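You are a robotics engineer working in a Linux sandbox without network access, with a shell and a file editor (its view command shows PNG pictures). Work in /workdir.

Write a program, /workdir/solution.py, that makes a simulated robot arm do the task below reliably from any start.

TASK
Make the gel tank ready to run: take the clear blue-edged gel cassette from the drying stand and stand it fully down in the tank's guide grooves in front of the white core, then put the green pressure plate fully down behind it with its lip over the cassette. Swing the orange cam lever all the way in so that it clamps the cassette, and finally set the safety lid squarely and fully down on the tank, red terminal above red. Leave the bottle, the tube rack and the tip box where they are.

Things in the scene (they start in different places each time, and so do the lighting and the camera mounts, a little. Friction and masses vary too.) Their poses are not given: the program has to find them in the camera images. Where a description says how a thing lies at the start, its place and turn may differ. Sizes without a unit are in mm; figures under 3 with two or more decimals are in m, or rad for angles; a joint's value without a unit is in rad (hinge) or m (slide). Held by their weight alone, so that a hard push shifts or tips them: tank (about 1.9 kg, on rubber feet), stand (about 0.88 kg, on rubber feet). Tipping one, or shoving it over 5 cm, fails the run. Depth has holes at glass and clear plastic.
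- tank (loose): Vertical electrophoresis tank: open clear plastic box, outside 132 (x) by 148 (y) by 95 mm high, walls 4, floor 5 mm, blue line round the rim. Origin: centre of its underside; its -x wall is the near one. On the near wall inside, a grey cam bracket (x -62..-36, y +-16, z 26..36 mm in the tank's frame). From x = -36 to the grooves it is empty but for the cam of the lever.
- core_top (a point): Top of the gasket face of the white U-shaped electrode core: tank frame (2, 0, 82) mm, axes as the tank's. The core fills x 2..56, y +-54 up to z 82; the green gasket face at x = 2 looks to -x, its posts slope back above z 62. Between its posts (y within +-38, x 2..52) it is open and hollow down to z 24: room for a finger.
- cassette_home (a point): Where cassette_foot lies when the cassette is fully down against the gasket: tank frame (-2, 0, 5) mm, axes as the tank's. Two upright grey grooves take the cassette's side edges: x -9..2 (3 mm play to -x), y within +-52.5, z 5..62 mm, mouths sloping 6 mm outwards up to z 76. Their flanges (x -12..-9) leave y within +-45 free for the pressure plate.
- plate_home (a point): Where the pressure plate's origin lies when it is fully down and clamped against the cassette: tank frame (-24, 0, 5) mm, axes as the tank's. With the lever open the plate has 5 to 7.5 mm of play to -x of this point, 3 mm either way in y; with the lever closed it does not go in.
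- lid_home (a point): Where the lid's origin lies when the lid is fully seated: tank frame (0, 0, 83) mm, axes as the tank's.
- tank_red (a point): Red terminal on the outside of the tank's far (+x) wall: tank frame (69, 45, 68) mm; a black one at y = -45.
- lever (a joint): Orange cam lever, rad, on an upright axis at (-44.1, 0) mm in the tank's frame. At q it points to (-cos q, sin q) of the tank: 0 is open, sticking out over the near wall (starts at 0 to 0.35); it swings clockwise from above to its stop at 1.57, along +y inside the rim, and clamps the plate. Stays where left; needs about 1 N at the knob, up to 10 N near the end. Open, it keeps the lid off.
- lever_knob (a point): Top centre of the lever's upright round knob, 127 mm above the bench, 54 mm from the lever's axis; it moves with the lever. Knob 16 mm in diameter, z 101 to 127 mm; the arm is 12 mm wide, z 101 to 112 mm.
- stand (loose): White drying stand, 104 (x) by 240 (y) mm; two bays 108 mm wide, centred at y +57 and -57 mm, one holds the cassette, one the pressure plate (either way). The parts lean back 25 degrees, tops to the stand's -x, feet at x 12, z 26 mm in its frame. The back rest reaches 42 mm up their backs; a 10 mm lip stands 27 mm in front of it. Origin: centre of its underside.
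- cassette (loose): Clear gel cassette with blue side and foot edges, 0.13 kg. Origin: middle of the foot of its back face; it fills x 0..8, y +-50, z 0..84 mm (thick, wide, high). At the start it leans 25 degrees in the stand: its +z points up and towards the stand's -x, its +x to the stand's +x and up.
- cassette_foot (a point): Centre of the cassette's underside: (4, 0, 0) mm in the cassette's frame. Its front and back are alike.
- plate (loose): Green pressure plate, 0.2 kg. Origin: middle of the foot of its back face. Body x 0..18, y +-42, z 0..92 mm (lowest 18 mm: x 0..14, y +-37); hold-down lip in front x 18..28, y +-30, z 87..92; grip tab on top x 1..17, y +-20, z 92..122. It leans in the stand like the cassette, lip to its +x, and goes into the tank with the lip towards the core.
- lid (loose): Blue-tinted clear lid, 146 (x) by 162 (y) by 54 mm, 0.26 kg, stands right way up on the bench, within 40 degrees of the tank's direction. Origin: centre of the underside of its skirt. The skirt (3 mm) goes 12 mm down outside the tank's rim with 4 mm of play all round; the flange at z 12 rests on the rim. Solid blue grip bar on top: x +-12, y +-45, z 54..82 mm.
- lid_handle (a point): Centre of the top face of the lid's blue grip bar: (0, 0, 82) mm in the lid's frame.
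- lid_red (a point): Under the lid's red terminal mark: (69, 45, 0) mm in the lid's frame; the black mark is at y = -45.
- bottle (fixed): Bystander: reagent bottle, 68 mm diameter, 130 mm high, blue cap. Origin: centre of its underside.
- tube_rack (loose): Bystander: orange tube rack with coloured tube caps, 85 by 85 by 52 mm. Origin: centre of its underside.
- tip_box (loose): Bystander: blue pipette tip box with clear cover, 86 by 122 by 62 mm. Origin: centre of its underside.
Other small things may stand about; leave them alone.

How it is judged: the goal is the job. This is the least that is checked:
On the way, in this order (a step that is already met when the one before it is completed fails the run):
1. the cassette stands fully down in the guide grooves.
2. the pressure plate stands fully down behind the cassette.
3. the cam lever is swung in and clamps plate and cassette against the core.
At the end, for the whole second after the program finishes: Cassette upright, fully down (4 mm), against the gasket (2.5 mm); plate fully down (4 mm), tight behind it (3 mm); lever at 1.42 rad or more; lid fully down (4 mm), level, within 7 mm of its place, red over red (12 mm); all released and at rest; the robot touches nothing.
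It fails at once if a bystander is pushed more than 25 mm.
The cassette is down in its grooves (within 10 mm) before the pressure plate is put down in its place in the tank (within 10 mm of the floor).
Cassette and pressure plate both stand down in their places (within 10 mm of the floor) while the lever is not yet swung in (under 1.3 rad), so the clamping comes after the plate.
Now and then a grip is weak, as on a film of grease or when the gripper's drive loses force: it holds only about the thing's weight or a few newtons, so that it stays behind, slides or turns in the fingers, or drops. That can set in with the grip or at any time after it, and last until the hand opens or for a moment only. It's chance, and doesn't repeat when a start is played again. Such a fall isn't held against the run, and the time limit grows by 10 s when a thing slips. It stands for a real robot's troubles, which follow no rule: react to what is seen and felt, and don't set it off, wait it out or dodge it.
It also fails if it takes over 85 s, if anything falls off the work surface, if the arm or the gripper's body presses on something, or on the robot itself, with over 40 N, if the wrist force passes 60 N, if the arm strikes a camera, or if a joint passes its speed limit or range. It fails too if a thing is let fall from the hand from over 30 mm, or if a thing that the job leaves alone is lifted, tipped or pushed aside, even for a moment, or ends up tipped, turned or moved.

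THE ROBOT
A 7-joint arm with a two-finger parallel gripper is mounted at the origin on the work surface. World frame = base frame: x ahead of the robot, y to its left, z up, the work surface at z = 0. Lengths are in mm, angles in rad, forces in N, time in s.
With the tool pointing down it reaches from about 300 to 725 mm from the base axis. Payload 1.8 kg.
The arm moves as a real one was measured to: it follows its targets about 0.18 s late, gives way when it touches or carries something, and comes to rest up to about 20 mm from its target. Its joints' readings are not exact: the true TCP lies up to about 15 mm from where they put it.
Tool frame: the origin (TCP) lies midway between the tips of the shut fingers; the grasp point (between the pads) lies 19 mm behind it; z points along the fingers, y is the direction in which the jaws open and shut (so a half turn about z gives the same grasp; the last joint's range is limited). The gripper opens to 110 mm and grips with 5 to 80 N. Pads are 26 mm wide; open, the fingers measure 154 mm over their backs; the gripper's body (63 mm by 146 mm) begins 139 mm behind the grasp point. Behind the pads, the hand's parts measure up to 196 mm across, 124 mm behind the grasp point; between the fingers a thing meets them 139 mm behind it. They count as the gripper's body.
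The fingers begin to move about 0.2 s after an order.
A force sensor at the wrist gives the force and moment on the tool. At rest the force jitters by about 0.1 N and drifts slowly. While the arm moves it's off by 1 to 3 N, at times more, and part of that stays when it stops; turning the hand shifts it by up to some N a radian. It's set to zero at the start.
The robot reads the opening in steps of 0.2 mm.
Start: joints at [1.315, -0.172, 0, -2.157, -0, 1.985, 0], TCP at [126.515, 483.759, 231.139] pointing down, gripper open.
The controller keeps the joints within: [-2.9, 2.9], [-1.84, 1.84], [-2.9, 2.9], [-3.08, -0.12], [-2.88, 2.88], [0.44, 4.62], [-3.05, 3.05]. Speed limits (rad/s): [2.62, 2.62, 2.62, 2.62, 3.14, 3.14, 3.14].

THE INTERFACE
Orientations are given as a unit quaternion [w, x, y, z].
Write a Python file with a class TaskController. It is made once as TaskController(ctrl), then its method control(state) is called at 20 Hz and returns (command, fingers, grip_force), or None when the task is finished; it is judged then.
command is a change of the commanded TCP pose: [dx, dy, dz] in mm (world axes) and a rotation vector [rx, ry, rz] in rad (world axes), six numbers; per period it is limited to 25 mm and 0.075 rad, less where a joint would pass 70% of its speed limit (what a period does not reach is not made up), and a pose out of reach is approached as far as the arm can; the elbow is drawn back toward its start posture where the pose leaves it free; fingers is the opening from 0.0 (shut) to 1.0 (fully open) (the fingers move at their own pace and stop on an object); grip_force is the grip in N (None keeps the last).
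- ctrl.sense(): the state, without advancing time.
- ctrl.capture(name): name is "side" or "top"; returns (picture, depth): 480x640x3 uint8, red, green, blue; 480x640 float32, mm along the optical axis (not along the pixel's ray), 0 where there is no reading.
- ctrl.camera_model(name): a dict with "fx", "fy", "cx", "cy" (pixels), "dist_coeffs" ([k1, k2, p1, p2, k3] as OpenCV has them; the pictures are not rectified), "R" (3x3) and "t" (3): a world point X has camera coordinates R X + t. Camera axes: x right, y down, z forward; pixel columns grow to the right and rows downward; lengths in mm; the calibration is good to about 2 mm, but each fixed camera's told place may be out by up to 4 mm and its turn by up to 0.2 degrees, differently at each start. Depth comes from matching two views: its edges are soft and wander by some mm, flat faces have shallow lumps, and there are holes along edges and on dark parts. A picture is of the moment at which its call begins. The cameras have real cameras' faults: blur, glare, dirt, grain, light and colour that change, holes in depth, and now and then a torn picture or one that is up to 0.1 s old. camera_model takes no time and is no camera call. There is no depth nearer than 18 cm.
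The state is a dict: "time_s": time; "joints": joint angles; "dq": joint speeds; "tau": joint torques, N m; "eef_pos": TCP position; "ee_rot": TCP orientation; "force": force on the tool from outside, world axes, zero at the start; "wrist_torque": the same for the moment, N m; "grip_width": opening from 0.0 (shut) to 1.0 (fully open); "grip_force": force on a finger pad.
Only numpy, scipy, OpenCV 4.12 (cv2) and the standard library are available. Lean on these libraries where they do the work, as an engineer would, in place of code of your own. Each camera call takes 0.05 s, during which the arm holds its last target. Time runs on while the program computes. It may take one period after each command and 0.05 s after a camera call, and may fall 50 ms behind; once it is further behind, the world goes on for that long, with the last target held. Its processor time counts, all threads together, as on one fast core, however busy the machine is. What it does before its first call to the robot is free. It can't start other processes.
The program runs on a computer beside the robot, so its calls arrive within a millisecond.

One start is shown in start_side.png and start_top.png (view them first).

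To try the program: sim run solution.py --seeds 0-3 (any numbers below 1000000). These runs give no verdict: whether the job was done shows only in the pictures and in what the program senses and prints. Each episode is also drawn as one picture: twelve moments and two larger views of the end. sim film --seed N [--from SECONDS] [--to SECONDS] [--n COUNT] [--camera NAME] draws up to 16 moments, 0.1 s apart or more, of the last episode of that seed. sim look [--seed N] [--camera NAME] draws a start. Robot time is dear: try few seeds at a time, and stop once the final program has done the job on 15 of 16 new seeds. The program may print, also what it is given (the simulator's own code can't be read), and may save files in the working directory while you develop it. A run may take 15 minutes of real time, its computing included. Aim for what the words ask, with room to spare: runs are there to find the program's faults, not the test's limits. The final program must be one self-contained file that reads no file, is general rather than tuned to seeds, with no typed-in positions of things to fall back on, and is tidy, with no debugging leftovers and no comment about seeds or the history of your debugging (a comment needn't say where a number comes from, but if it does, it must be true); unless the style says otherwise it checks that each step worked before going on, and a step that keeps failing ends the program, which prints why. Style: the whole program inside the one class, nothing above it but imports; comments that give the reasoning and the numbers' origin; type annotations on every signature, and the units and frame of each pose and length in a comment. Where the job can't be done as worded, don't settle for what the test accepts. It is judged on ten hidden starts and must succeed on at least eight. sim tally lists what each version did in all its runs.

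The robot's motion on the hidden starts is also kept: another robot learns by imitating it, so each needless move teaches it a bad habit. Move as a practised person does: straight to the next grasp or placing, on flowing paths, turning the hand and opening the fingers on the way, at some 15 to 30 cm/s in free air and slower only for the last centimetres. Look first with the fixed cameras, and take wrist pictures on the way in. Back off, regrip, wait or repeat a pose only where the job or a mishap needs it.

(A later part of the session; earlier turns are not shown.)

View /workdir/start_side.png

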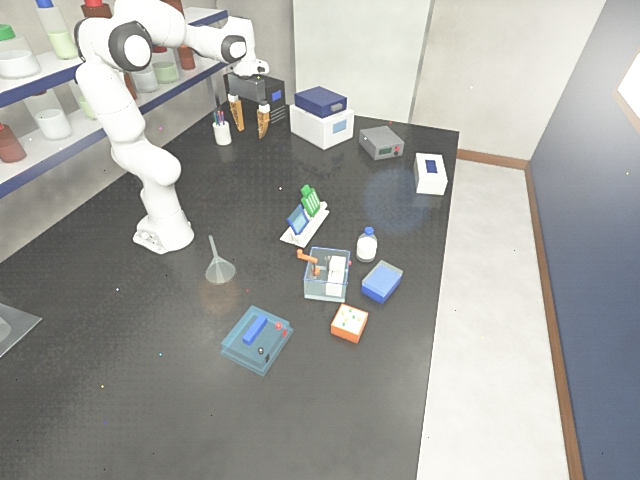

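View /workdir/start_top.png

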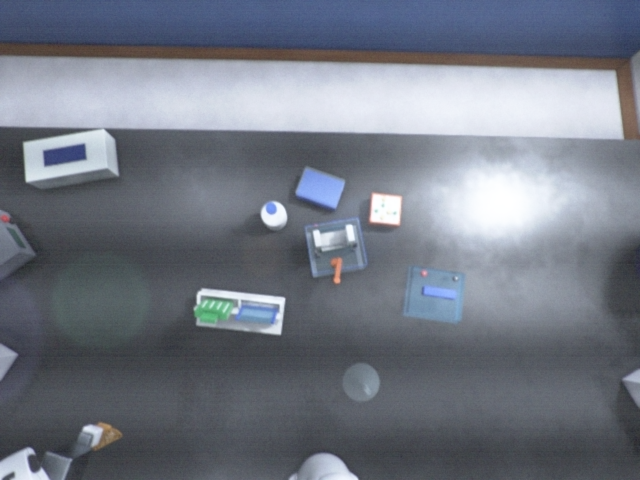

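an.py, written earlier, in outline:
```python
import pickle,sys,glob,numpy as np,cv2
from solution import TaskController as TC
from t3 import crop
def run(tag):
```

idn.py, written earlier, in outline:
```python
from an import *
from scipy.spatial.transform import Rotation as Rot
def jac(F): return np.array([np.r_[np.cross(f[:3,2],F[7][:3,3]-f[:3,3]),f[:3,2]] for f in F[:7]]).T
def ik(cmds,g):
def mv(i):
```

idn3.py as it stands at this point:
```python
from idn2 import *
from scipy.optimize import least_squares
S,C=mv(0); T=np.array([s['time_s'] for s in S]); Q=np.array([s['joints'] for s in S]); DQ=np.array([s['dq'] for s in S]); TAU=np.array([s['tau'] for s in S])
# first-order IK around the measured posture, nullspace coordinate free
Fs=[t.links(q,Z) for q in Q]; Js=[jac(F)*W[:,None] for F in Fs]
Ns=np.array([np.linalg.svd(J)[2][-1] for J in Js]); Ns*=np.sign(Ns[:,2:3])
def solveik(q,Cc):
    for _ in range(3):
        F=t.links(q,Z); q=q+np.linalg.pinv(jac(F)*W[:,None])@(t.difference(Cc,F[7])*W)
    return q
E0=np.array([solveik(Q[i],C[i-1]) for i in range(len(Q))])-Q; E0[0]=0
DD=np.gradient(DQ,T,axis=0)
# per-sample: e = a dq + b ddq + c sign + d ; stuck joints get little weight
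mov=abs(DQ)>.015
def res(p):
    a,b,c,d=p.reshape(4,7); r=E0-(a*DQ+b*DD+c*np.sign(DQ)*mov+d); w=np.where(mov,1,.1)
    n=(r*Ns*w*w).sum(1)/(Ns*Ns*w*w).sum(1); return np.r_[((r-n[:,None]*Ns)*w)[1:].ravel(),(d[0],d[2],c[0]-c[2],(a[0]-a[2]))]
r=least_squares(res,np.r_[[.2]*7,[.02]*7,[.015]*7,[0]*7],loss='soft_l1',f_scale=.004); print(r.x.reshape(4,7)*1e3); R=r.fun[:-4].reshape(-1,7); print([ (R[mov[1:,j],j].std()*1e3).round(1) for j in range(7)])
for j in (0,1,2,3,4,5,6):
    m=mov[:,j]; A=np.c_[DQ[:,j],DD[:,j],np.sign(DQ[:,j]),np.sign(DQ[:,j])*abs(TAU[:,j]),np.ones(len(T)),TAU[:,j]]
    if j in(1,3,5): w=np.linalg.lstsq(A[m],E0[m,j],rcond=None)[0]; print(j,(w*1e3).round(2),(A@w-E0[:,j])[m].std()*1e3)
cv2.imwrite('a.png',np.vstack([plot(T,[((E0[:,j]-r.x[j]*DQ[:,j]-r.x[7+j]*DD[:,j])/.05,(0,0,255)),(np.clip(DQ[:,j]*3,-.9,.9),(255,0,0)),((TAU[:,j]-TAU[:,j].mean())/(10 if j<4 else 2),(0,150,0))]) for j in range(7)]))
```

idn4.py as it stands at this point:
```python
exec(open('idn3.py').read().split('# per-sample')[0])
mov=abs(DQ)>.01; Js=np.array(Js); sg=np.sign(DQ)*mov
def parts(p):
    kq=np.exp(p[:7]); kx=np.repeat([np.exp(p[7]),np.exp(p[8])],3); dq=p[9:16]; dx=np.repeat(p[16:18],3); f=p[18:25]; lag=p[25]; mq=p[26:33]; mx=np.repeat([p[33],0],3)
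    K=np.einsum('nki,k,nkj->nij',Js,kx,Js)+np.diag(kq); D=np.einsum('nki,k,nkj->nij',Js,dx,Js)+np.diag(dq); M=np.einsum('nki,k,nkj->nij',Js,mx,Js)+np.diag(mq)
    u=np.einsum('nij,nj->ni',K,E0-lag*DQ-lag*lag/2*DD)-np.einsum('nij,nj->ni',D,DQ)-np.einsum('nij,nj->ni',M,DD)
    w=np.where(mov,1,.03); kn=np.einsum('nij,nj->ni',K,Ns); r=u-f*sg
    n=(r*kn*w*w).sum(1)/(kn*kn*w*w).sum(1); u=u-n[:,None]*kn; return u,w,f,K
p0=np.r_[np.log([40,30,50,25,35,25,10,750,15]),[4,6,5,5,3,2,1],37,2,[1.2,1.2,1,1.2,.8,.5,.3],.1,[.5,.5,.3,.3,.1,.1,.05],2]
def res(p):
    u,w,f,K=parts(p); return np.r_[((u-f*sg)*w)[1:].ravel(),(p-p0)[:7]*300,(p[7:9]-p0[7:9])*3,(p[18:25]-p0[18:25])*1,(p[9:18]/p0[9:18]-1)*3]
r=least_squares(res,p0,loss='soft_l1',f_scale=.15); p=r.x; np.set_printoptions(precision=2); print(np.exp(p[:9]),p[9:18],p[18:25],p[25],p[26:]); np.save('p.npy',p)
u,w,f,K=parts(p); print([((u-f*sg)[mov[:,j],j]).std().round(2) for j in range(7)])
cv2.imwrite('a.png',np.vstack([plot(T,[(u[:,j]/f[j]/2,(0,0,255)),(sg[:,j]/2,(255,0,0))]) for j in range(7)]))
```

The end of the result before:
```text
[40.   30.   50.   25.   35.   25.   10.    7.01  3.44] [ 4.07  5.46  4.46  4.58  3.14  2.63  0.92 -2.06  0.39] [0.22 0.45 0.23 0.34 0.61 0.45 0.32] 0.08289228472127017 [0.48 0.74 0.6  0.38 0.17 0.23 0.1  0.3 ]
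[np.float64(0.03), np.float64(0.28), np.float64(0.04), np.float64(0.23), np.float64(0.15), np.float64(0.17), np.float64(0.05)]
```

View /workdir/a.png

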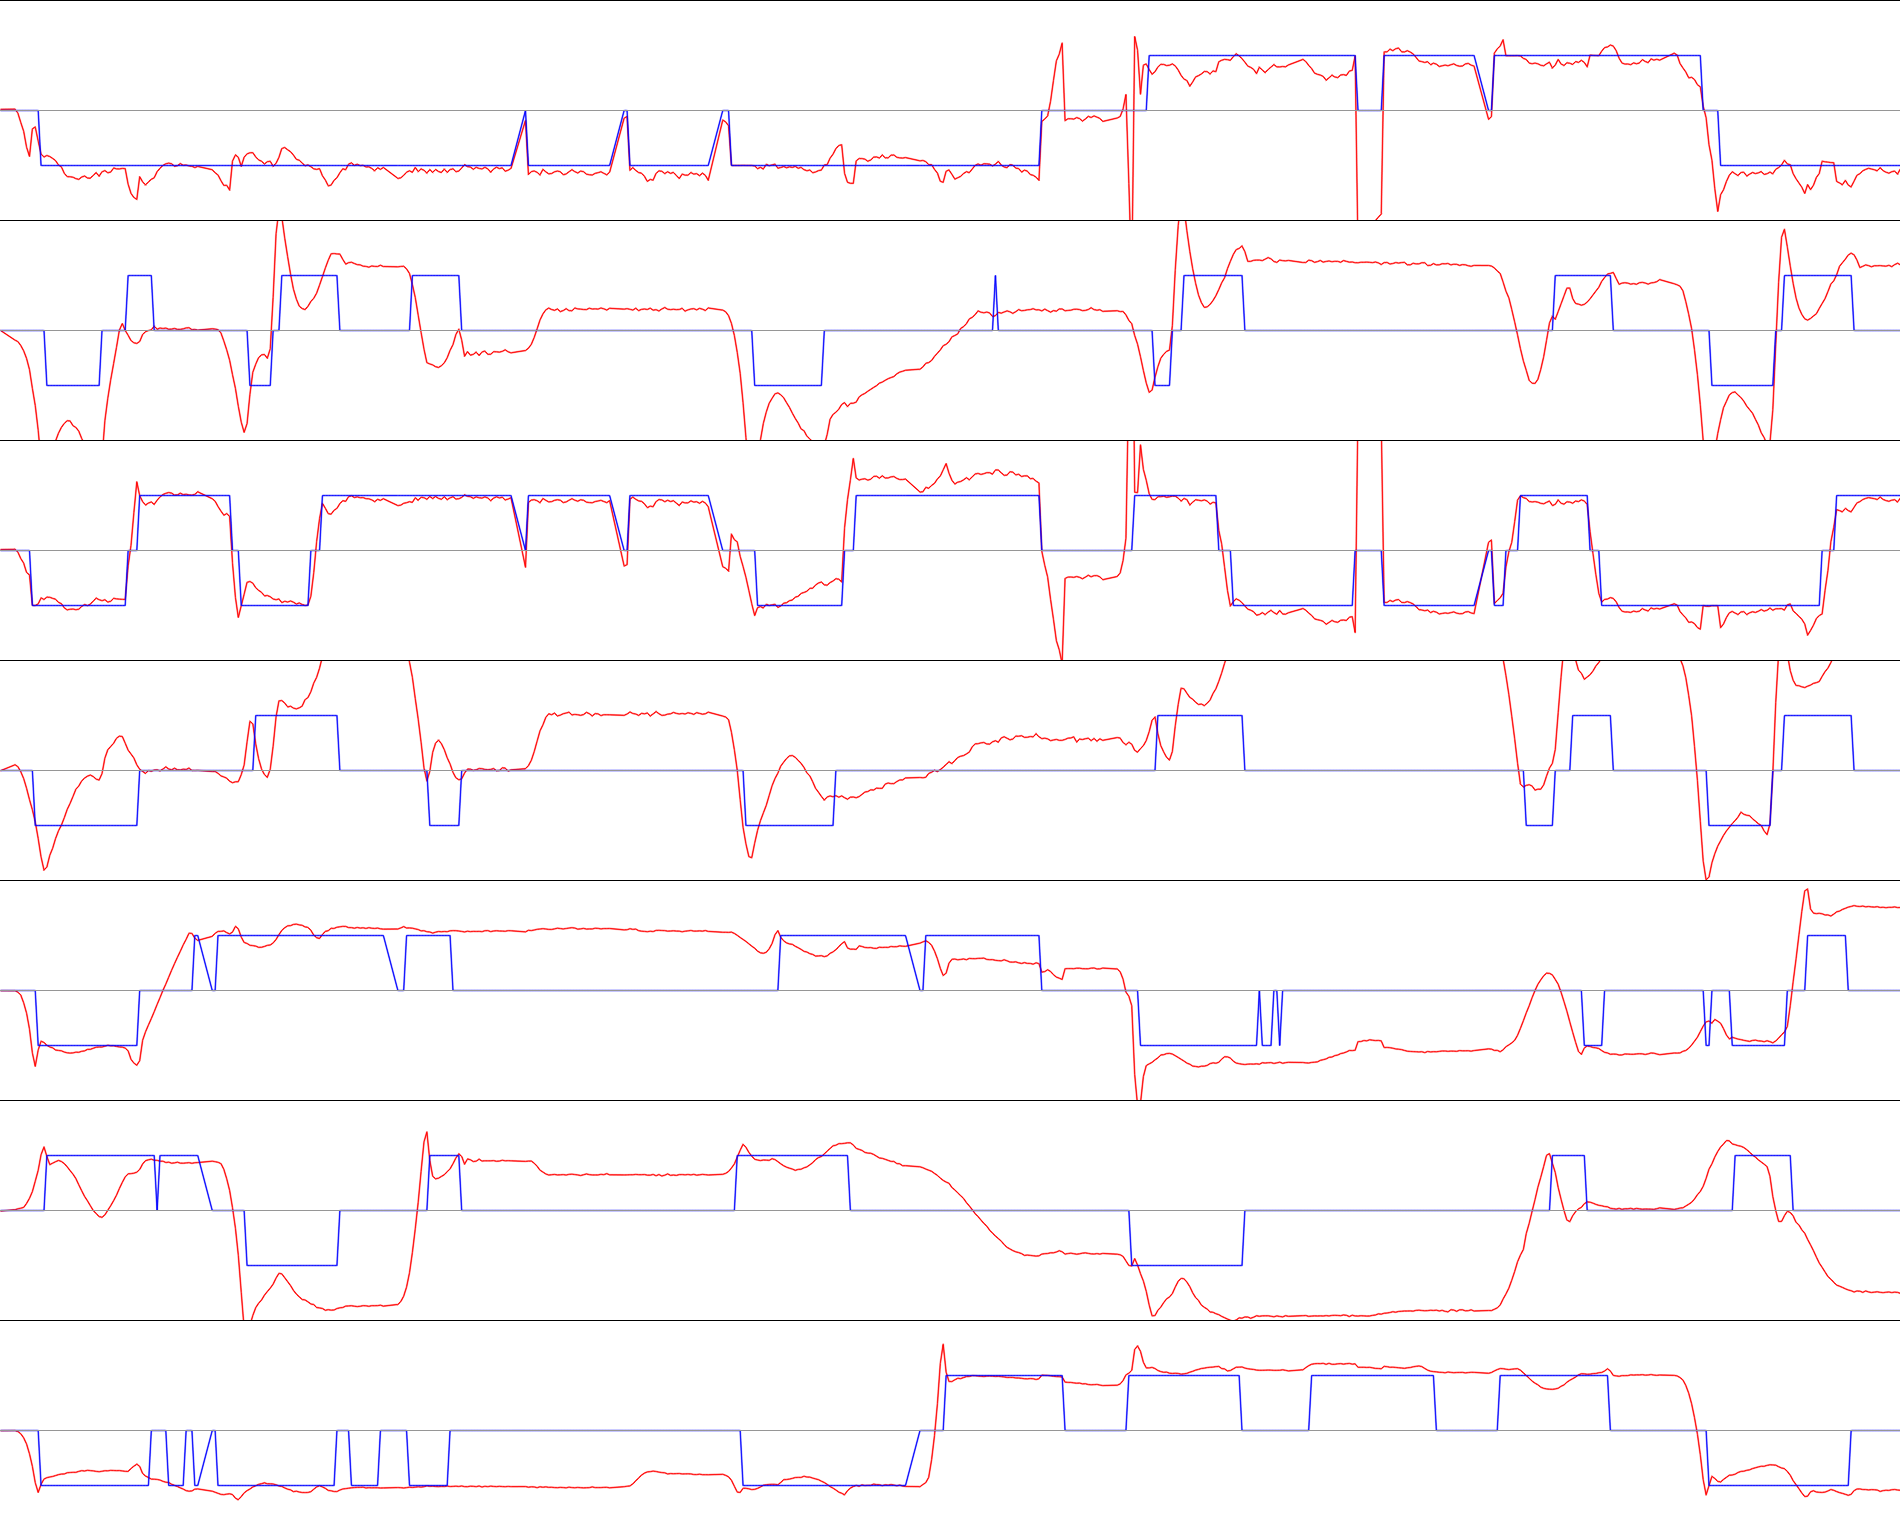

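```bash
cd /workdir; cat > idn5.py <<'E'
exec(open('idn3.py').read().split('# per-sample')[0])
mov=abs(DQ)>.01; Js=np.array(Js); sg=np.sign(DQ)*mov
def grav(F):
    G=np.zeros((7,28))
    for j in range(7):
        a,o=F[j][:3,2],F[j][:3,3]/1e3
        for l in range(j,7):
            for k,v in enumerate([F[l][:3,3]/1e3-o,*F[l][:3,:3].T]): G[j,4*l+k]=a@np.cross(v,[0,0,9.81])
    return G
G=np.array([grav(F) for F in Fs])
def parts(p):
    kq=p[:7]; kx=np.repeat(p[7:9],3); dq=p[9:16]; dx=np.repeat(p[16:18],3); lag=p[18]
    K=np.einsum('nki,k,nkj->nij',Js,kx,Js)+np.diag(kq); D=np.einsum('nki,k,nkj->nij',Js,dx,Js)+np.diag(dq)
    u=np.einsum('nij,nj->ni',K,E0-lag*DQ-lag*lag/2*DD)-np.einsum('nij,nj->ni',D,DQ); kn=np.einsum('nij,nj->ni',K,Ns); kn/=np.linalg.norm(kn,axis=1)[:,None]
    Pm=np.eye(7)-kn[:,:,None]*kn[:,None]; A=(Pm@G).reshape(-1,28); b=np.einsum('nij,nj->ni',Pm,TAU-u).ravel()
    g=np.linalg.lstsq(A,b,rcond=1e-8)[0]; return (b-A@g),G@g
p0=np.r_[[40,30,50,25,35,25,10,750,15],[4,6,5,5,3,2,1],37,2,.1]
r=least_squares(lambda p:np.r_[parts(p)[0],(p/p0-1)*.3],p0,x_scale=p0,loss='soft_l1',f_scale=.2); np.set_printoptions(precision=2); print(r.x); R,g=parts(r.x); print(R.reshape(-1,7).std(0))
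u=TAU-g
for j in range(7):
    m=mov[:,j]; A=np.c_[sg[:,j],DQ[:,j],np.ones(len(T)),DD]; w=np.linalg.lstsq(A[m],u[m,j],rcond=None)[0]; print(j,w,(A@w-u[:,j])[m].std())
cv2.imwrite('a.png',np.vstack([plot(T,[(u[:,j]/(4 if j<4 else 2),(0,0,255)),(sg[:,j]/4,(255,0,0)),(R.reshape(-1,7)[:,j]/4,(0,150,0))],h=160) for j in range(7)]))
E
python3 idn5.py
```

View /workdir/a.png

```text
[150.22  38.96 149.05  38.12  32.54  21.2   12.14 113.64  10.23   7.64   2.52   6.11   4.48   1.25   0.99   0.76   5.51   0.81   0.11]
[0.16 0.33 0.16 0.31 0.12 0.09 0.08]
0 [ 0.73  0.72 -0.29  1.38 -0.02  1.21  0.14  0.02  0.13  0.  ] 0.10516843106008639
1 [ 1.15  1.3  -0.85  0.09  1.95 -0.01 -0.92  0.05 -0.07 -0.03] 0.16873070552688588
2 [ 0.76  0.03  0.15  1.14  0.18  1.52 -0.14  0.01 -0.1   0.02] 0.15005950151324987
3 [ 0.98  0.15  0.79 -0.09 -0.77 -0.1   1.01  0.1  -0.06  0.12] 0.15576007435556344
4 [ 0.77  0.37 -0.1  -0.04 -0.12  0.01  0.13  0.18  0.09  0.  ] 0.0924494365060321
5 [ 0.63 -0.05 -0.01  0.05  0.05 -0.02 -0.08  0.04 -0.01  0.06] 0.10533127809654866
6 [ 0.51  0.03  0.   -0.02 -0.04 -0.01  0.05  0.01  0.03  0.05] 0.03315579106151463
```

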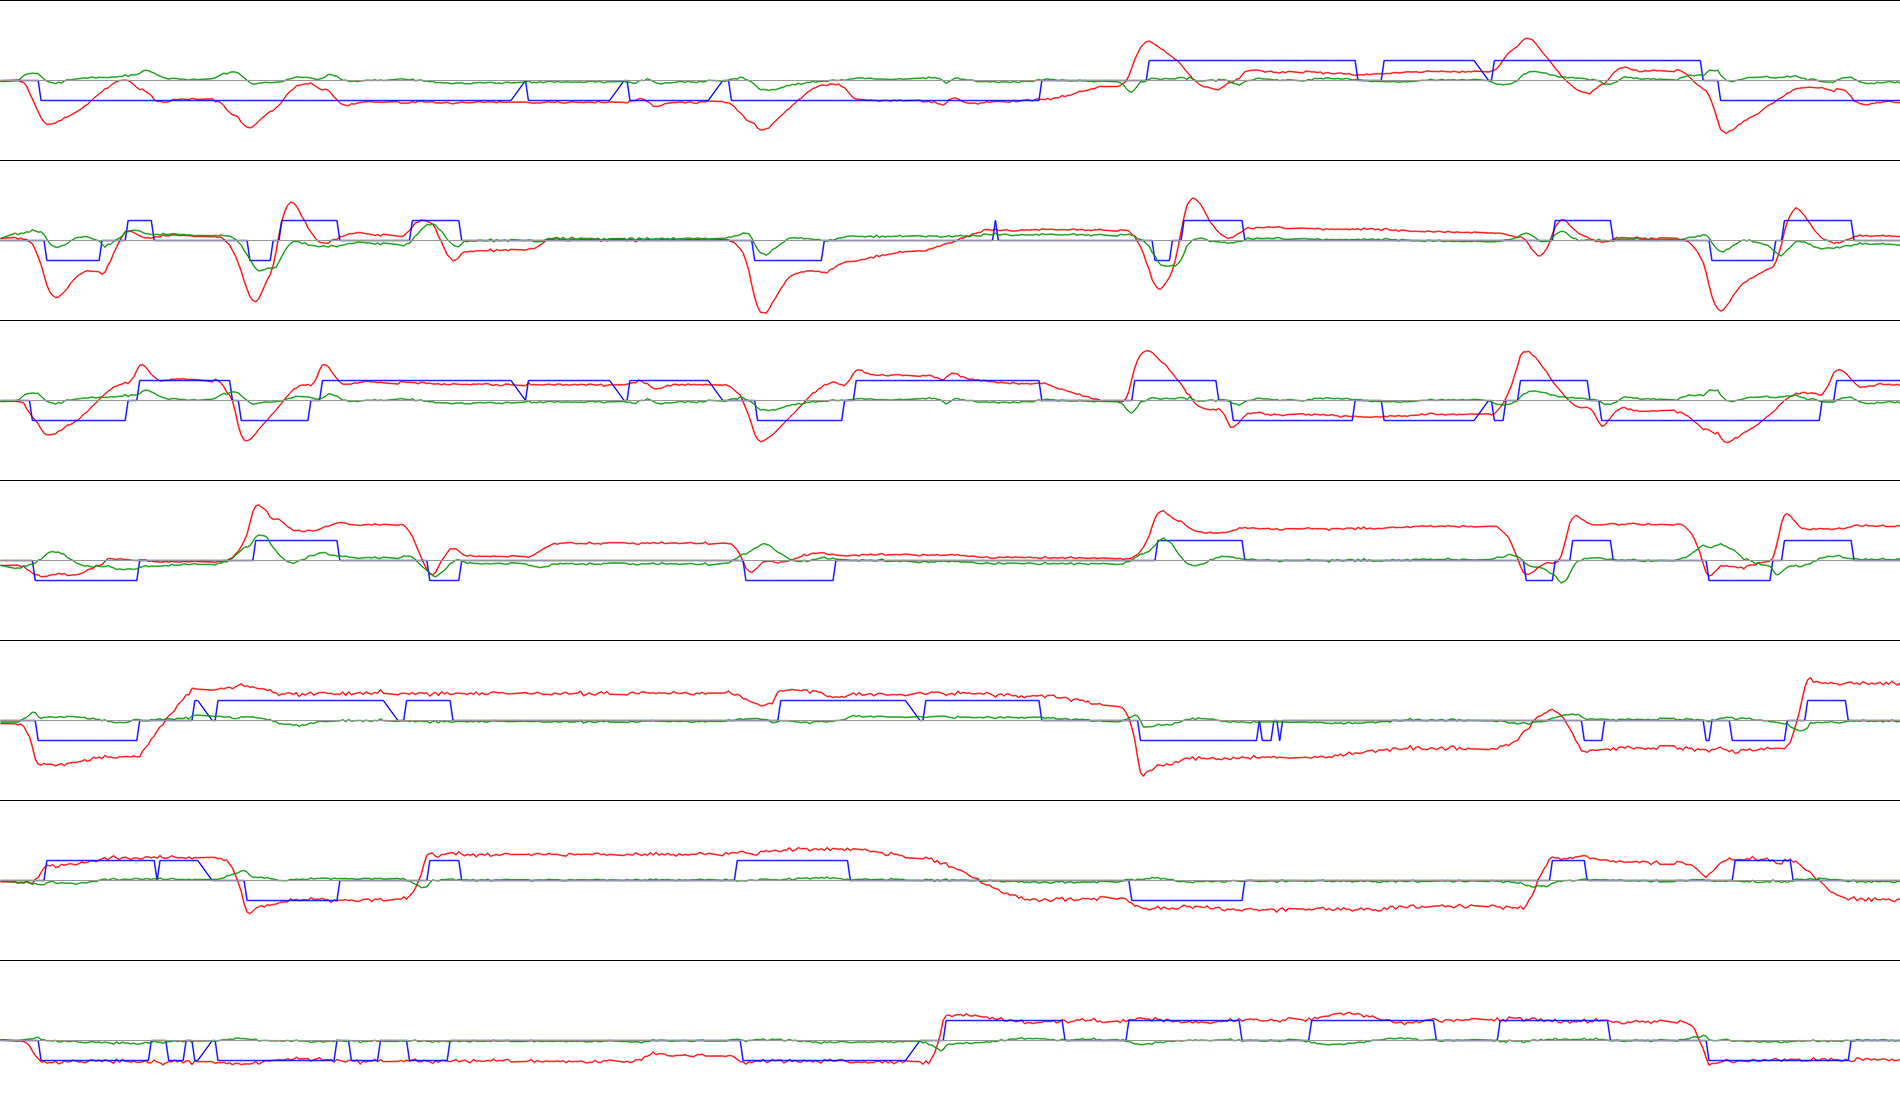

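```bash
cd /workdir; cat > arm.py <<'E'
from an import *
t=TC(None); Z=np.zeros(10); W=np.array([1e-3]*3+[1]*3); q0=np.array([1.315,-0.172,0,-2.157,0,1.985,0])
DHa=np.array([0,0,0,82.5,-82.5,0,88]);DHd=np.array([333,0,316,0,384,0,0]);AL=np.array((0,-1,1,1,-1,1,1))*np.pi/2
PRE=[t.pose((DHa[i],0,0),(AL[i],0,0))@t.pose((0,0,DHd[i])) for i in range(7)]; TL=t.pose((0,0,348.3))
def fj(q):
    T=np.eye(4);O=np.empty((7,3));A=np.empty((7,3));R=np.eye(4)
    for i in range(7):
        c,s=np.cos(q[i]),np.sin(q[i]);R[0,0]=R[1,1]=c;R[1,0]=s;R[0,1]=-s;T=T@PRE[i]@R;O[i]=T[:3,3];A[i]=T[:3,2]
    T=T@TL; return T,np.vstack([np.cross(A,T[:3,3]-O).T,A.T])
def diff(a,b): return np.r_[a[:3,3]-b[:3,3],cv2.Rodrigues(a[:3,:3]@b[:3,:3].T)[0][:,0]]
KQ=np.array([150,39,149,38,32.5,21,12.]);KX=np.repeat([114,10.2],3);DQ=np.array([7.6+.7,2.5+1.3,6.1,4.5+.15,1.25+.37,1,.76]);DX=np.repeat([5.5,.8],3)
FR=np.array([.73,1.15,.76,.98,.77,.63,.51])
M=np.diag([1.4,1.95,1.5,1.0,.18,.12,.1]);M[0,2]=M[2,0]=1.17;M[1,3]=M[3,1]=-.85;M[3,5]=M[5,3]=.08; Mi=np.linalg.inv(M)
class Arm:
    def __init__(s,fr=1,delay=.085):
        s.q=q0.copy();s.v=np.zeros(7);s.qc=q0.copy();s.C=fj(q0)[0];s.h=[(-1,q0),(0,q0)];s.t=0;s.load=1.7;s.fr=fr;s.delay=delay;s.f=np.zeros(7)
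    def state(s):
        T=fj(s.q)[0]; from scipy.spatial.transform import Rotation as R
        return dict(time_s=s.t,joints=s.q.copy(),dq=s.v.copy(),eef_pos=T[:3,3],ee_rot=R.from_matrix(T[:3,:3]).as_quat(scalar_first=True),force=np.zeros(3))
    def go(s,c=None):
        if c is not None:
            s.C=t.moved(s.C,c)
            for it in range(2):
                T,J=fj(s.qc);J=J*W[:,None];Ji=np.linalg.pinv(J); s.qc=s.qc+Ji@(diff(s.C,T)*W)+(.028*(np.eye(7)-Ji@J)@((q0-s.qc)*[0,1,1,1,1,1,0]) if it==0 else 0)
        s.h=s.h[-8:]+[(s.t+.05,s.qc)]; ts=[h[0] for h in s.h];Qs=np.array([h[1] for h in s.h])
        J=fj(s.q)[1]*W[:,None];K=J.T*KX@J+np.diag(KQ);D=J.T*DX@J+np.diag(DQ);dt=.005; g=-J[2]*s.load
        tt=s.t+dt*np.arange(1,11)-s.delay; QC=np.array([np.interp(tt,ts,x) for x in Qs.T]).T; Ai=np.linalg.inv(M+dt*D); f=s.f; fr=FR*s.fr; dg=np.diag(Ai)*dt*1.9
        for qc in QC:
            v=Ai@(M@s.v+dt*(K@(qc-s.q)+g))
            for _ in range(8): f=np.clip(f+(v-dt*Ai@f)/dg,-fr,fr)
            s.v=v-dt*Ai@f; s.q=s.q+dt*s.v
        s.f=f; s.t+=.05
if __name__=='__main__':
  for tag in('266285','486377'):
    L=run(tag)[0]['log']; 
    for delay in(.06,.085,.11):
      a=Arm(delay=delay); prev=t.pose(L[0]['st']['eef_pos']); prev=fj(L[0]['st']['joints'])[0]; E=[]
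      for l in L:
        while a.t<l['st']['time_s']-.02: a.go()
        E.append(diff(fj(a.q)[0],fj(l['st']['joints'])[0])[:3])
        if a.t<0: pass
        a.load=1.7+{'cassette':1.3,'plate':2,None:0}[l['held']]
        nxt=L[min(len(E),len(L)-1)]['st']['time_s']
        while a.t<nxt-.07: a.go()
        a.go(diff(l['cmd'],prev)); prev=l['cmd']
      print(tag,delay,np.mean(E,0),np.std(E,0))
E
OMP_NUM_THREADS=1 python3 arm.py
```

```text
266285 0.06 [-0.9 -3.  -2.8] [ 3.9 10.   5.6]
266285 0.085 [-1.4 -2.4 -2.8] [3.  6.4 5.5]
266285 0.11 [-1.8 -1.7 -2.8] [2.6 3.7 5.9]
486377 0.06 [-1.5 -2.5 -2.7] [ 3.3 10.2  6.7]
486377 0.085 [-2.  -2.  -2.7] [2.6 6.  6.4]
486377 0.11 [-2.5 -1.5 -2.6] [2.4 2.9 6.5]
```

```bash
cd /workdir; cat > fitarm.py <<'E'
import arm
from arm import *
from scipy.spatial.transform import Rotation as Rot
from scipy.optimize import least_squares
from multiprocessing import Pool
D=[]
L=pickle.load(open('d2/r0.pkl','rb'))['log']; D.append(([dict(st=l[0],cmd=t.pose(l[1],Rot.from_quat(l[2]).as_rotvec()),held=None) for l in L[:420]],t.pose((126.515,483.759,231.139),(Rot.from_euler('z',1.315)*Rot.from_euler('x',np.pi)).as_rotvec())))
for tag in('266285','486377'):
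    L=run(tag)[0]['log'][:-5]; D.append((L,fj(L[0]['st']['joints'])[0]))
B=dict(KQ=KQ.copy(),KX=KX.copy(),DQ=DQ.copy(),DX=DX.copy(),FR=FR.copy(),M=M.copy())
def setp(p):
    e=np.exp(p); arm.KQ=B['KQ']*e[[0,1,0,2,3,4,5]];arm.KX=B['KX']*np.repeat(e[6:8],3);arm.DQ=B['DQ']*e[[8,9,8,10,11,12,13]];arm.DX=B['DX']*e[14];arm.FR=B['FR']*e[[15,16,15,17,18,19,20]];arm.M=B['M']*e[21]
    return .11*e[22],1.7+p[23]*3,e[24]
def sim(p):
    delay,load,pl=setp(p); out=[]
    for L,prev in D:
      a=Arm(delay=delay);E=[]
      for l in L:
        while a.t<l['st']['time_s']-.02: a.go()
        w=.3 if abs(l['st']['force']).max()<2.5 else 0
        E.append(np.r_[diff(fj(a.q)[0],fj(l['st']['joints'])[0])*[1,1,1,200,200,200],(a.q-l['st']['joints'])[[1,3,5]]*200]*w/.3)
        a.load=load+pl*{'cassette':1.3,'plate':2,None:0}[l['held']]
        nxt=L[min(len(E),len(L)-1)]['st']['time_s']
        while a.t<nxt-.07: a.go()
        a.go(diff(l['cmd'],prev)); prev=l['cmd']
      out.append(np.array(E))
    return out
def res(p): return np.r_[np.vstack(sim(p)).ravel(),p*8]
if __name__=='__main__':
  with Pool(4) as P:
    def jac(p):
        r=P.map(res,[p]+[p+.03*e for e in np.eye(25)]); return (np.array(r[1:])-r[0]).T/.03
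    r=least_squares(res,np.zeros(25),jac,loss='soft_l1',f_scale=2,max_nfev=10)
  np.save('p.npy',r.x); np.set_printoptions(precision=2); print(setp(r.x),arm.KQ,arm.KX,arm.DQ,arm.DX,arm.FR,np.exp(r.x[21]))
  for E in sim(r.x): print(E.mean(0),E.std(0))
E
time OMP_NUM_THREADS=1 python3 fitarm.py
```

```text
(np.float64(0.1031155975384269), np.float64(1.908940285136213), np.float64(0.6932525300147602)) [175.16  34.9  173.99  25.95  72.97  23.44  11.93] [192.8 192.8 192.8  16.   16.   16. ] [14.54  5.83 10.69  4.49  3.76  1.29  0.81] [11.18 11.18 11.18  1.63  1.63  1.63] [0.53 0.84 0.55 0.63 1.69 0.62 0.57] 0.41987032067662705
[-0.14 -0.54  0.05 -0.41  0.38  0.08 -0.23  0.22 -0.51] [0.91 1.   1.48 0.44 0.78 0.45 0.65 0.34 0.54]
[ 0.3  -1.17  0.06 -0.61  0.21 -0.07  2.57  0.07  0.57] [1.49 3.15 2.1  1.22 0.89 0.64 4.59 0.86 1.94]
[-0.58 -1.11  0.33 -0.73  0.43 -0.03  8.67 -1.24  4.94] [ 1.97  2.56  2.94  1.51  1.02  0.84 15.09  2.54  9.59]

real	1m26.022s
user	4m11.318s
sys	0m0.134s
```

```bash
cd /workdir; cat > tune.py <<'E'
import arm, fitarm
from arm import *
from scipy.optimize import least_squares
from multiprocessing import Pool
P1=np.load('p.npy')
SEQ=[]
for tag in('266285','486377'):
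    L=run(tag)[0]['log']; SEQ.append(L)
X0=np.r_[[.004,.02,.004,.018,.018,.022,.028],[.17,.23,.17,.24,.18,.17,.17],.8,2.5,.03,.04,3.,.2,2.]
def sim(x,L,mp,fr=1):
    delay,load,pl=fitarm.setp(mp); a=Arm(fr,delay); play,lag=x[:7],x[7:14]; kp,ki,kd,eps,ke,LG,sag=x[14:]
    cmd=a.C.copy(); hist=[(-1,cmd)]; trim=np.zeros(6); E=[];CC=[];V=[]; off=diff(L[0]['target'],cmd)
    for i,l in enumerate(L[:-1]):
        while a.t<L[i+1]['st']['time_s']-.07: a.go()
        wt={'cassette':1.3,'plate':2,None:0}[l['held']]; a.load=load+pl*wt
        now=a.t; T,J=fj(a.q); Ji=np.linalg.pinv(J*W[:,None])*W; w=t.moved(l['target'],-off); dt=min(now-hist[-1][0],.15); hist=hist[-10:]+[(now,w)]
        ts=[h[0] for h in hist]; g=np.array([diff(h[1],T) for h in hist]); at=lambda d:np.array([np.interp(now-d,ts,y) for y in g.T])
        err=at(LG); v=(g[-1]-at(.1))/.1; vexp=(at(LG-.05)-at(LG+.05))/.1; derr=vexp-J@a.v
        rates=Ji@(v+ke*err)+a.v-Ji@(J@a.v)
        trim=trim+ki*dt*err
        ff=J@(play*np.tanh(rates/eps)+(lag-LG)*(Ji@v))
        tot=ff+kp*err+kd*derr+trim; tot[2]+=sag*wt
        c=diff(t.moved(w,tot),cmd); c/=max(1,np.linalg.norm(c[:3])/24,np.linalg.norm(c[3:])/.074); cmd=t.moved(cmd,c)
        a.go(c); E.append(err);CC.append(tot);V.append(np.linalg.norm(vexp[:3]))
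    return np.array(E),np.array(CC),np.array(V)
S=np.array([1,1,.6,100,100,100])
def res(p):
    x=X0*np.exp(p); out=[p*6]
    for L,mp,fr in((SEQ[0],P1,1),(SEQ[1],P1,.8),(SEQ[0],P1*.4,1),(SEQ[1],P1,1.2)):
        E,C,V=sim(x,L,mp,fr); out+=[(E*S/(1+(V[:,None]/120)**2)).ravel(),(np.diff(C,2,axis=0)*S*.25).ravel()]
    return np.concatenate(out)
def rep(x):
    for L,mp,fr in((SEQ[0],P1,1),(SEQ[1],P1,.7),(SEQ[1],P1*0,1),(SEQ[0],P1,1.3)):
        E,C,V=sim(x,L,mp,fr); m=V<85; print((np.sqrt((E[m]**2).mean(0))*[1,1,1,57,57,57]),np.percentile(abs(E[m][:,:3]),97,axis=0),abs(E[:,:3]).max(0),np.diff(C,2,axis=0)[:,:3].std(0))
if __name__=='__main__':
  np.set_printoptions(precision=2); x=X0.copy(); x[:7]=0; x[7:14]=.18; x[14:]=0,3,0,.04,0,.18,0; rep(x); print(); rep(X0)
  with Pool(4) as P:
    def jac(p):
        r=P.map(res,[p]+[p+.04*e for e in np.eye(len(p))]); return (np.array(r[1:])-r[0]).T/.04
    r=least_squares(res,np.zeros(len(X0)),jac,max_nfev=9)
  x=X0*np.exp(r.x); np.save('x.npy',x); print(); rep(x); np.set_printoptions(precision=3); print(x)
E
time OMP_NUM_THREADS=1 python3 tune.py
```

```text
[3.31 2.71 4.24 0.4  0.55 0.61] [7.3  8.25 8.66] [12.77 17.71 18.95] [0.29 0.33 0.33]
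[3.38 3.01 3.61 0.49 0.44 0.6 ] [8.66 8.2  7.93] [10.39 19.38 18.1 ] [0.25 0.27 0.27]
[15.02 22.04 83.57  5.79  4.33  1.56] [ 27.44  50.87 184.26] [ 63.64  92.46 288.37] [1.23 1.59 5.26]
[3.55 2.77 4.83 0.43 0.61 0.68] [8.02 7.84 9.95] [14.54 18.48 23.11] [0.33 0.36 0.39]

[3.94 3.49 5.43 0.38 0.62 0.3 ] [ 9.58  8.35 13.24] [14.56 11.74 17.56] [3.9  2.75 5.54]
[3.09 4.36 5.5  0.58 0.48 0.41] [ 6.11  9.61 12.92] [13.87 13.65 16.88] [2.98 3.8  4.41]
[22.06 32.44 91.52  7.15  5.26  2.79] [ 51.76  79.85 170.46] [117.26 176.73 303.14] [ 9.81 11.14 16.39]
[3.54 3.25 4.03 0.32 0.58 0.34] [7.69 7.32 9.95] [14.55 12.68 12.88] [3.82 2.63 5.16]

[4.06 3.01 5.09 0.35 0.59 0.38] [ 9.31  7.59 12.18] [14.22 16.1  17.65] [3.82 2.52 5.11]
[2.67 2.66 3.53 0.46 0.4  0.28] [5.57 5.55 8.43] [14.2   8.87 15.68] [2.7  2.54 3.37]
[ 24.35  30.57 104.22   6.46   6.1    3.02] [ 59.56  78.13 199.7 ] [127.04 189.95 265.  ] [ 9.77 11.42 17.1 ]
[3.66 2.73 3.83 0.3  0.56 0.46] [9.   6.39 9.11] [15.4  16.34 12.56] [3.71 2.48 4.78]
[0.004 0.02  0.004 0.018 0.017 0.02  0.024 0.222 0.238 0.182 0.227 0.184 0.169 0.168 0.817 2.587 0.03  0.041 2.965 0.214 2.745]

real	0m57.622s
user	2m40.092s
sys	0m0.112s
```

```bash
cd /workdir; sed -i 's/dg=np.diag(Ai)\*dt\*1.9/dg=abs(Ai).sum(1)*dt*.7/; s/for _ in range(8)/for _ in range(12)/' arm.py; cat > t6.py <<'E'
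from tune import *
from idn import plot
np.set_printoptions(precision=2)
x=X0.copy(); rep(x); x[17]=.1; x[18]=0.01; rep(x)
ims=[]
for x in(X0,x):
  E,C,V=sim(x,SEQ[0],P1); T=np.array([l['st']['time_s'] for l in SEQ[0][1:]])
  ims+=[plot(T,[(E[:,j]/20,(0,0,255)),(C[:,j]/40,(255,0,0)),(V/400,(0,150,0))]) for j in range(3)]
cv2.imwrite('a.png',np.vstack(ims))
E
OMP_NUM_THREADS=1 python3 t6.py
```

View /workdir/a.png

```text
[3.94 3.49 5.43 0.38 0.62 0.3 ] [ 9.58  8.35 13.24] [14.56 11.74 17.57] [3.9  2.75 5.54]
[3.09 4.36 5.5  0.58 0.48 0.41] [ 6.11  9.61 12.93] [13.87 13.65 16.88] [2.98 3.8  4.41]
[21.96 32.38 91.37  7.12  5.24  2.79] [ 51.73  79.82 170.28] [117.25 176.73 302.86] [ 9.81 11.11 16.44]
[3.54 3.26 4.03 0.32 0.58 0.34] [7.7  7.33 9.96] [14.55 12.68 12.89] [3.82 2.63 5.16]
[1.79 2.38 2.   0.25 0.39 0.31] [4.14 6.48 4.44] [10.24 12.37 11.45] [1.81 1.42 2.47]
[1.38 2.32 2.53 0.38 0.31 0.32] [2.86 5.45 6.46] [10.65 10.97 11.15] [1.52 1.44 1.79]
[29.47 41.27 53.44  5.72  3.48  2.73] [ 71.07  86.36 129.17] [119.4  137.36 308.61] [ 9.32 11.47 10.67]
[1.86 2.27 2.01 0.28 0.41 0.36] [4.38 6.73 4.38] [ 9.88 14.12 11.2 ] [1.81 1.44 2.47]
```

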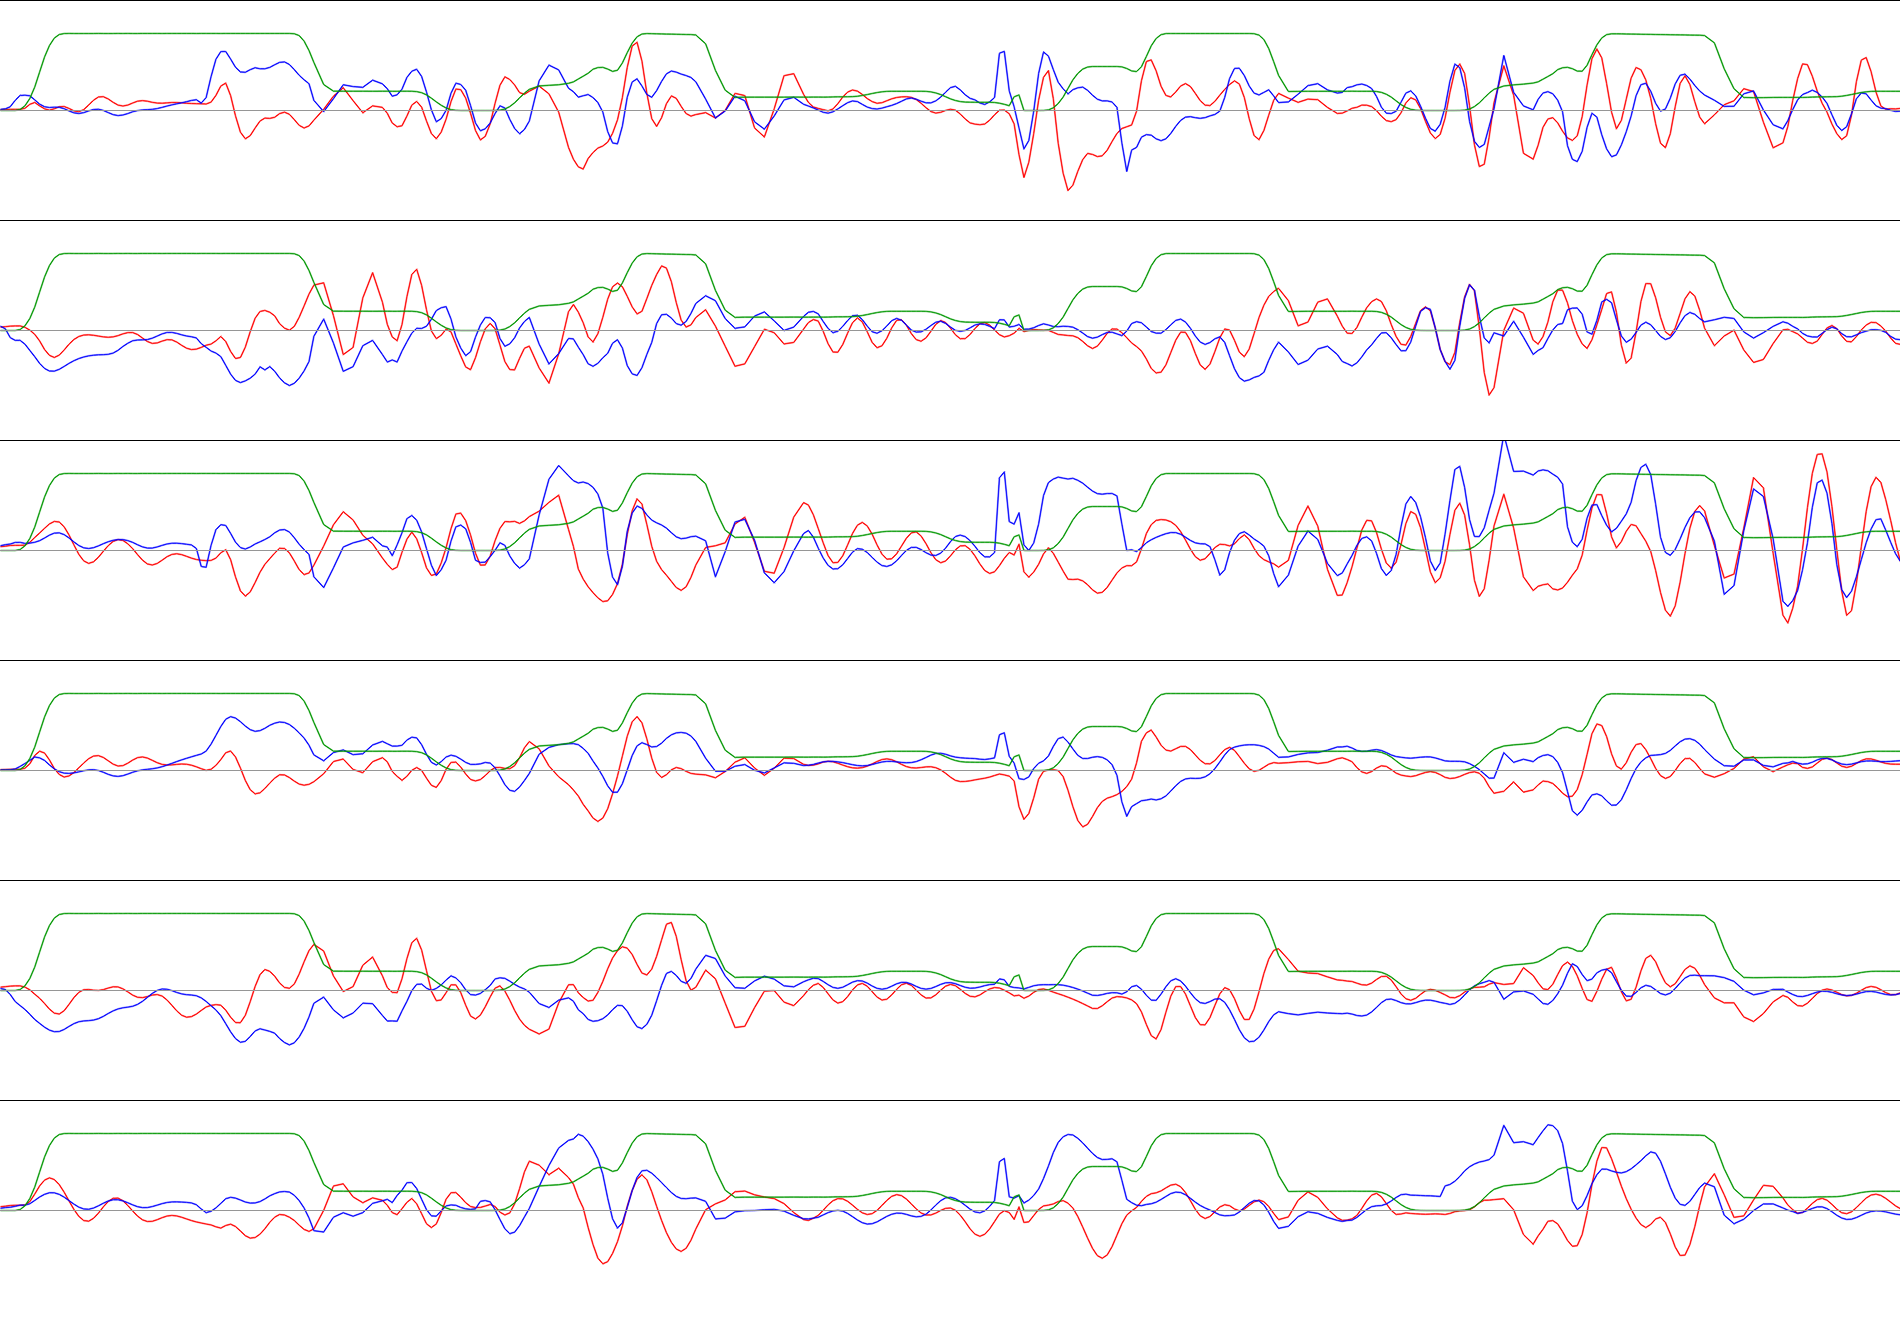

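```bash
cd /workdir; python3 - <<'E'
s=open('tune.py').read()
s=s.replace(".8,2.5,.03,.04,3.,.2,2.]",".4,2.,.04,.06,.5,.2,2.]").replace("S=np.array([1,1,.6","P2=P1.copy();P2[21]+=.5\nP3=P1.copy();P3[22]+=.15\nS=np.array([1,1,.6").replace("P1*.4,1)","P2,1)").replace("(SEQ[1],P1,1.2)","(SEQ[1],P3,1.2)").replace("P1*0,1)","P2,1)").replace("[p*6]","[p*3]").replace("max_nfev=9","max_nfev=20")
open('tune.py','w').write(s)
E
time OMP_NUM_THREADS=1 python3 tune.py
```

```text
[3.31 2.71 4.24 0.4  0.55 0.61] [7.3  8.25 8.66] [12.77 17.71 18.95] [0.29 0.33 0.33]
[3.38 3.01 3.61 0.49 0.44 0.6 ] [8.66 8.2  7.93] [10.39 19.38 18.1 ] [0.25 0.27 0.27]
[4.3  3.52 4.5  0.69 0.59 0.71] [10.97  9.18  9.74] [12.77 22.09 24.12] [0.32 0.33 0.39]
[3.55 2.77 4.83 0.43 0.61 0.68] [8.02 7.84 9.95] [14.54 18.48 23.11] [0.33 0.36 0.39]

[2.44 2.84 2.59 0.28 0.53 0.34] [5.93 6.96 6.  ] [12.41 12.28 11.03] [2.43 1.42 3.26]
[1.69 2.77 3.42 0.41 0.43 0.37] [3.3  7.   7.53] [12.05 14.21 11.94] [1.95 1.32 2.5 ]
[1.95 2.93 3.33 0.48 0.48 0.44] [3.45 6.96 7.62] [13.22 15.09 16.28] [1.92 1.3  2.52]
[2.56 2.69 2.34 0.31 0.57 0.4 ] [6.95 6.72 5.26] [12.31 13.6  11.68] [2.45 1.44 3.29]

[0.91 0.84 1.6  0.22 0.22 0.14] [2.31 2.44 3.96] [5.29 4.65 5.7 ] [0.81 0.88 1.16]
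[1.03 1.07 1.28 0.25 0.17 0.2 ] [2.43 2.39 2.77] [4.56 6.62 5.61] [0.74 1.14 0.97]
[1.51 1.27 1.65 0.33 0.25 0.21] [3.53 3.14 3.7 ] [6.03 6.79 8.9 ] [0.86 0.84 0.94]
[0.96 0.91 1.92 0.24 0.25 0.18] [2.33 2.48 5.58] [6.86 6.21 7.27] [0.86 0.96 1.18]
[0.001 0.004 0.002 0.004 0.01  0.01  0.028 0.232 0.285 0.222 0.27  0.255 0.234 0.22  0.483 3.072 0.052 0.062 0.745 0.249 1.517]

real	2m19.903s
user	6m43.473s
sys	0m0.147s
```

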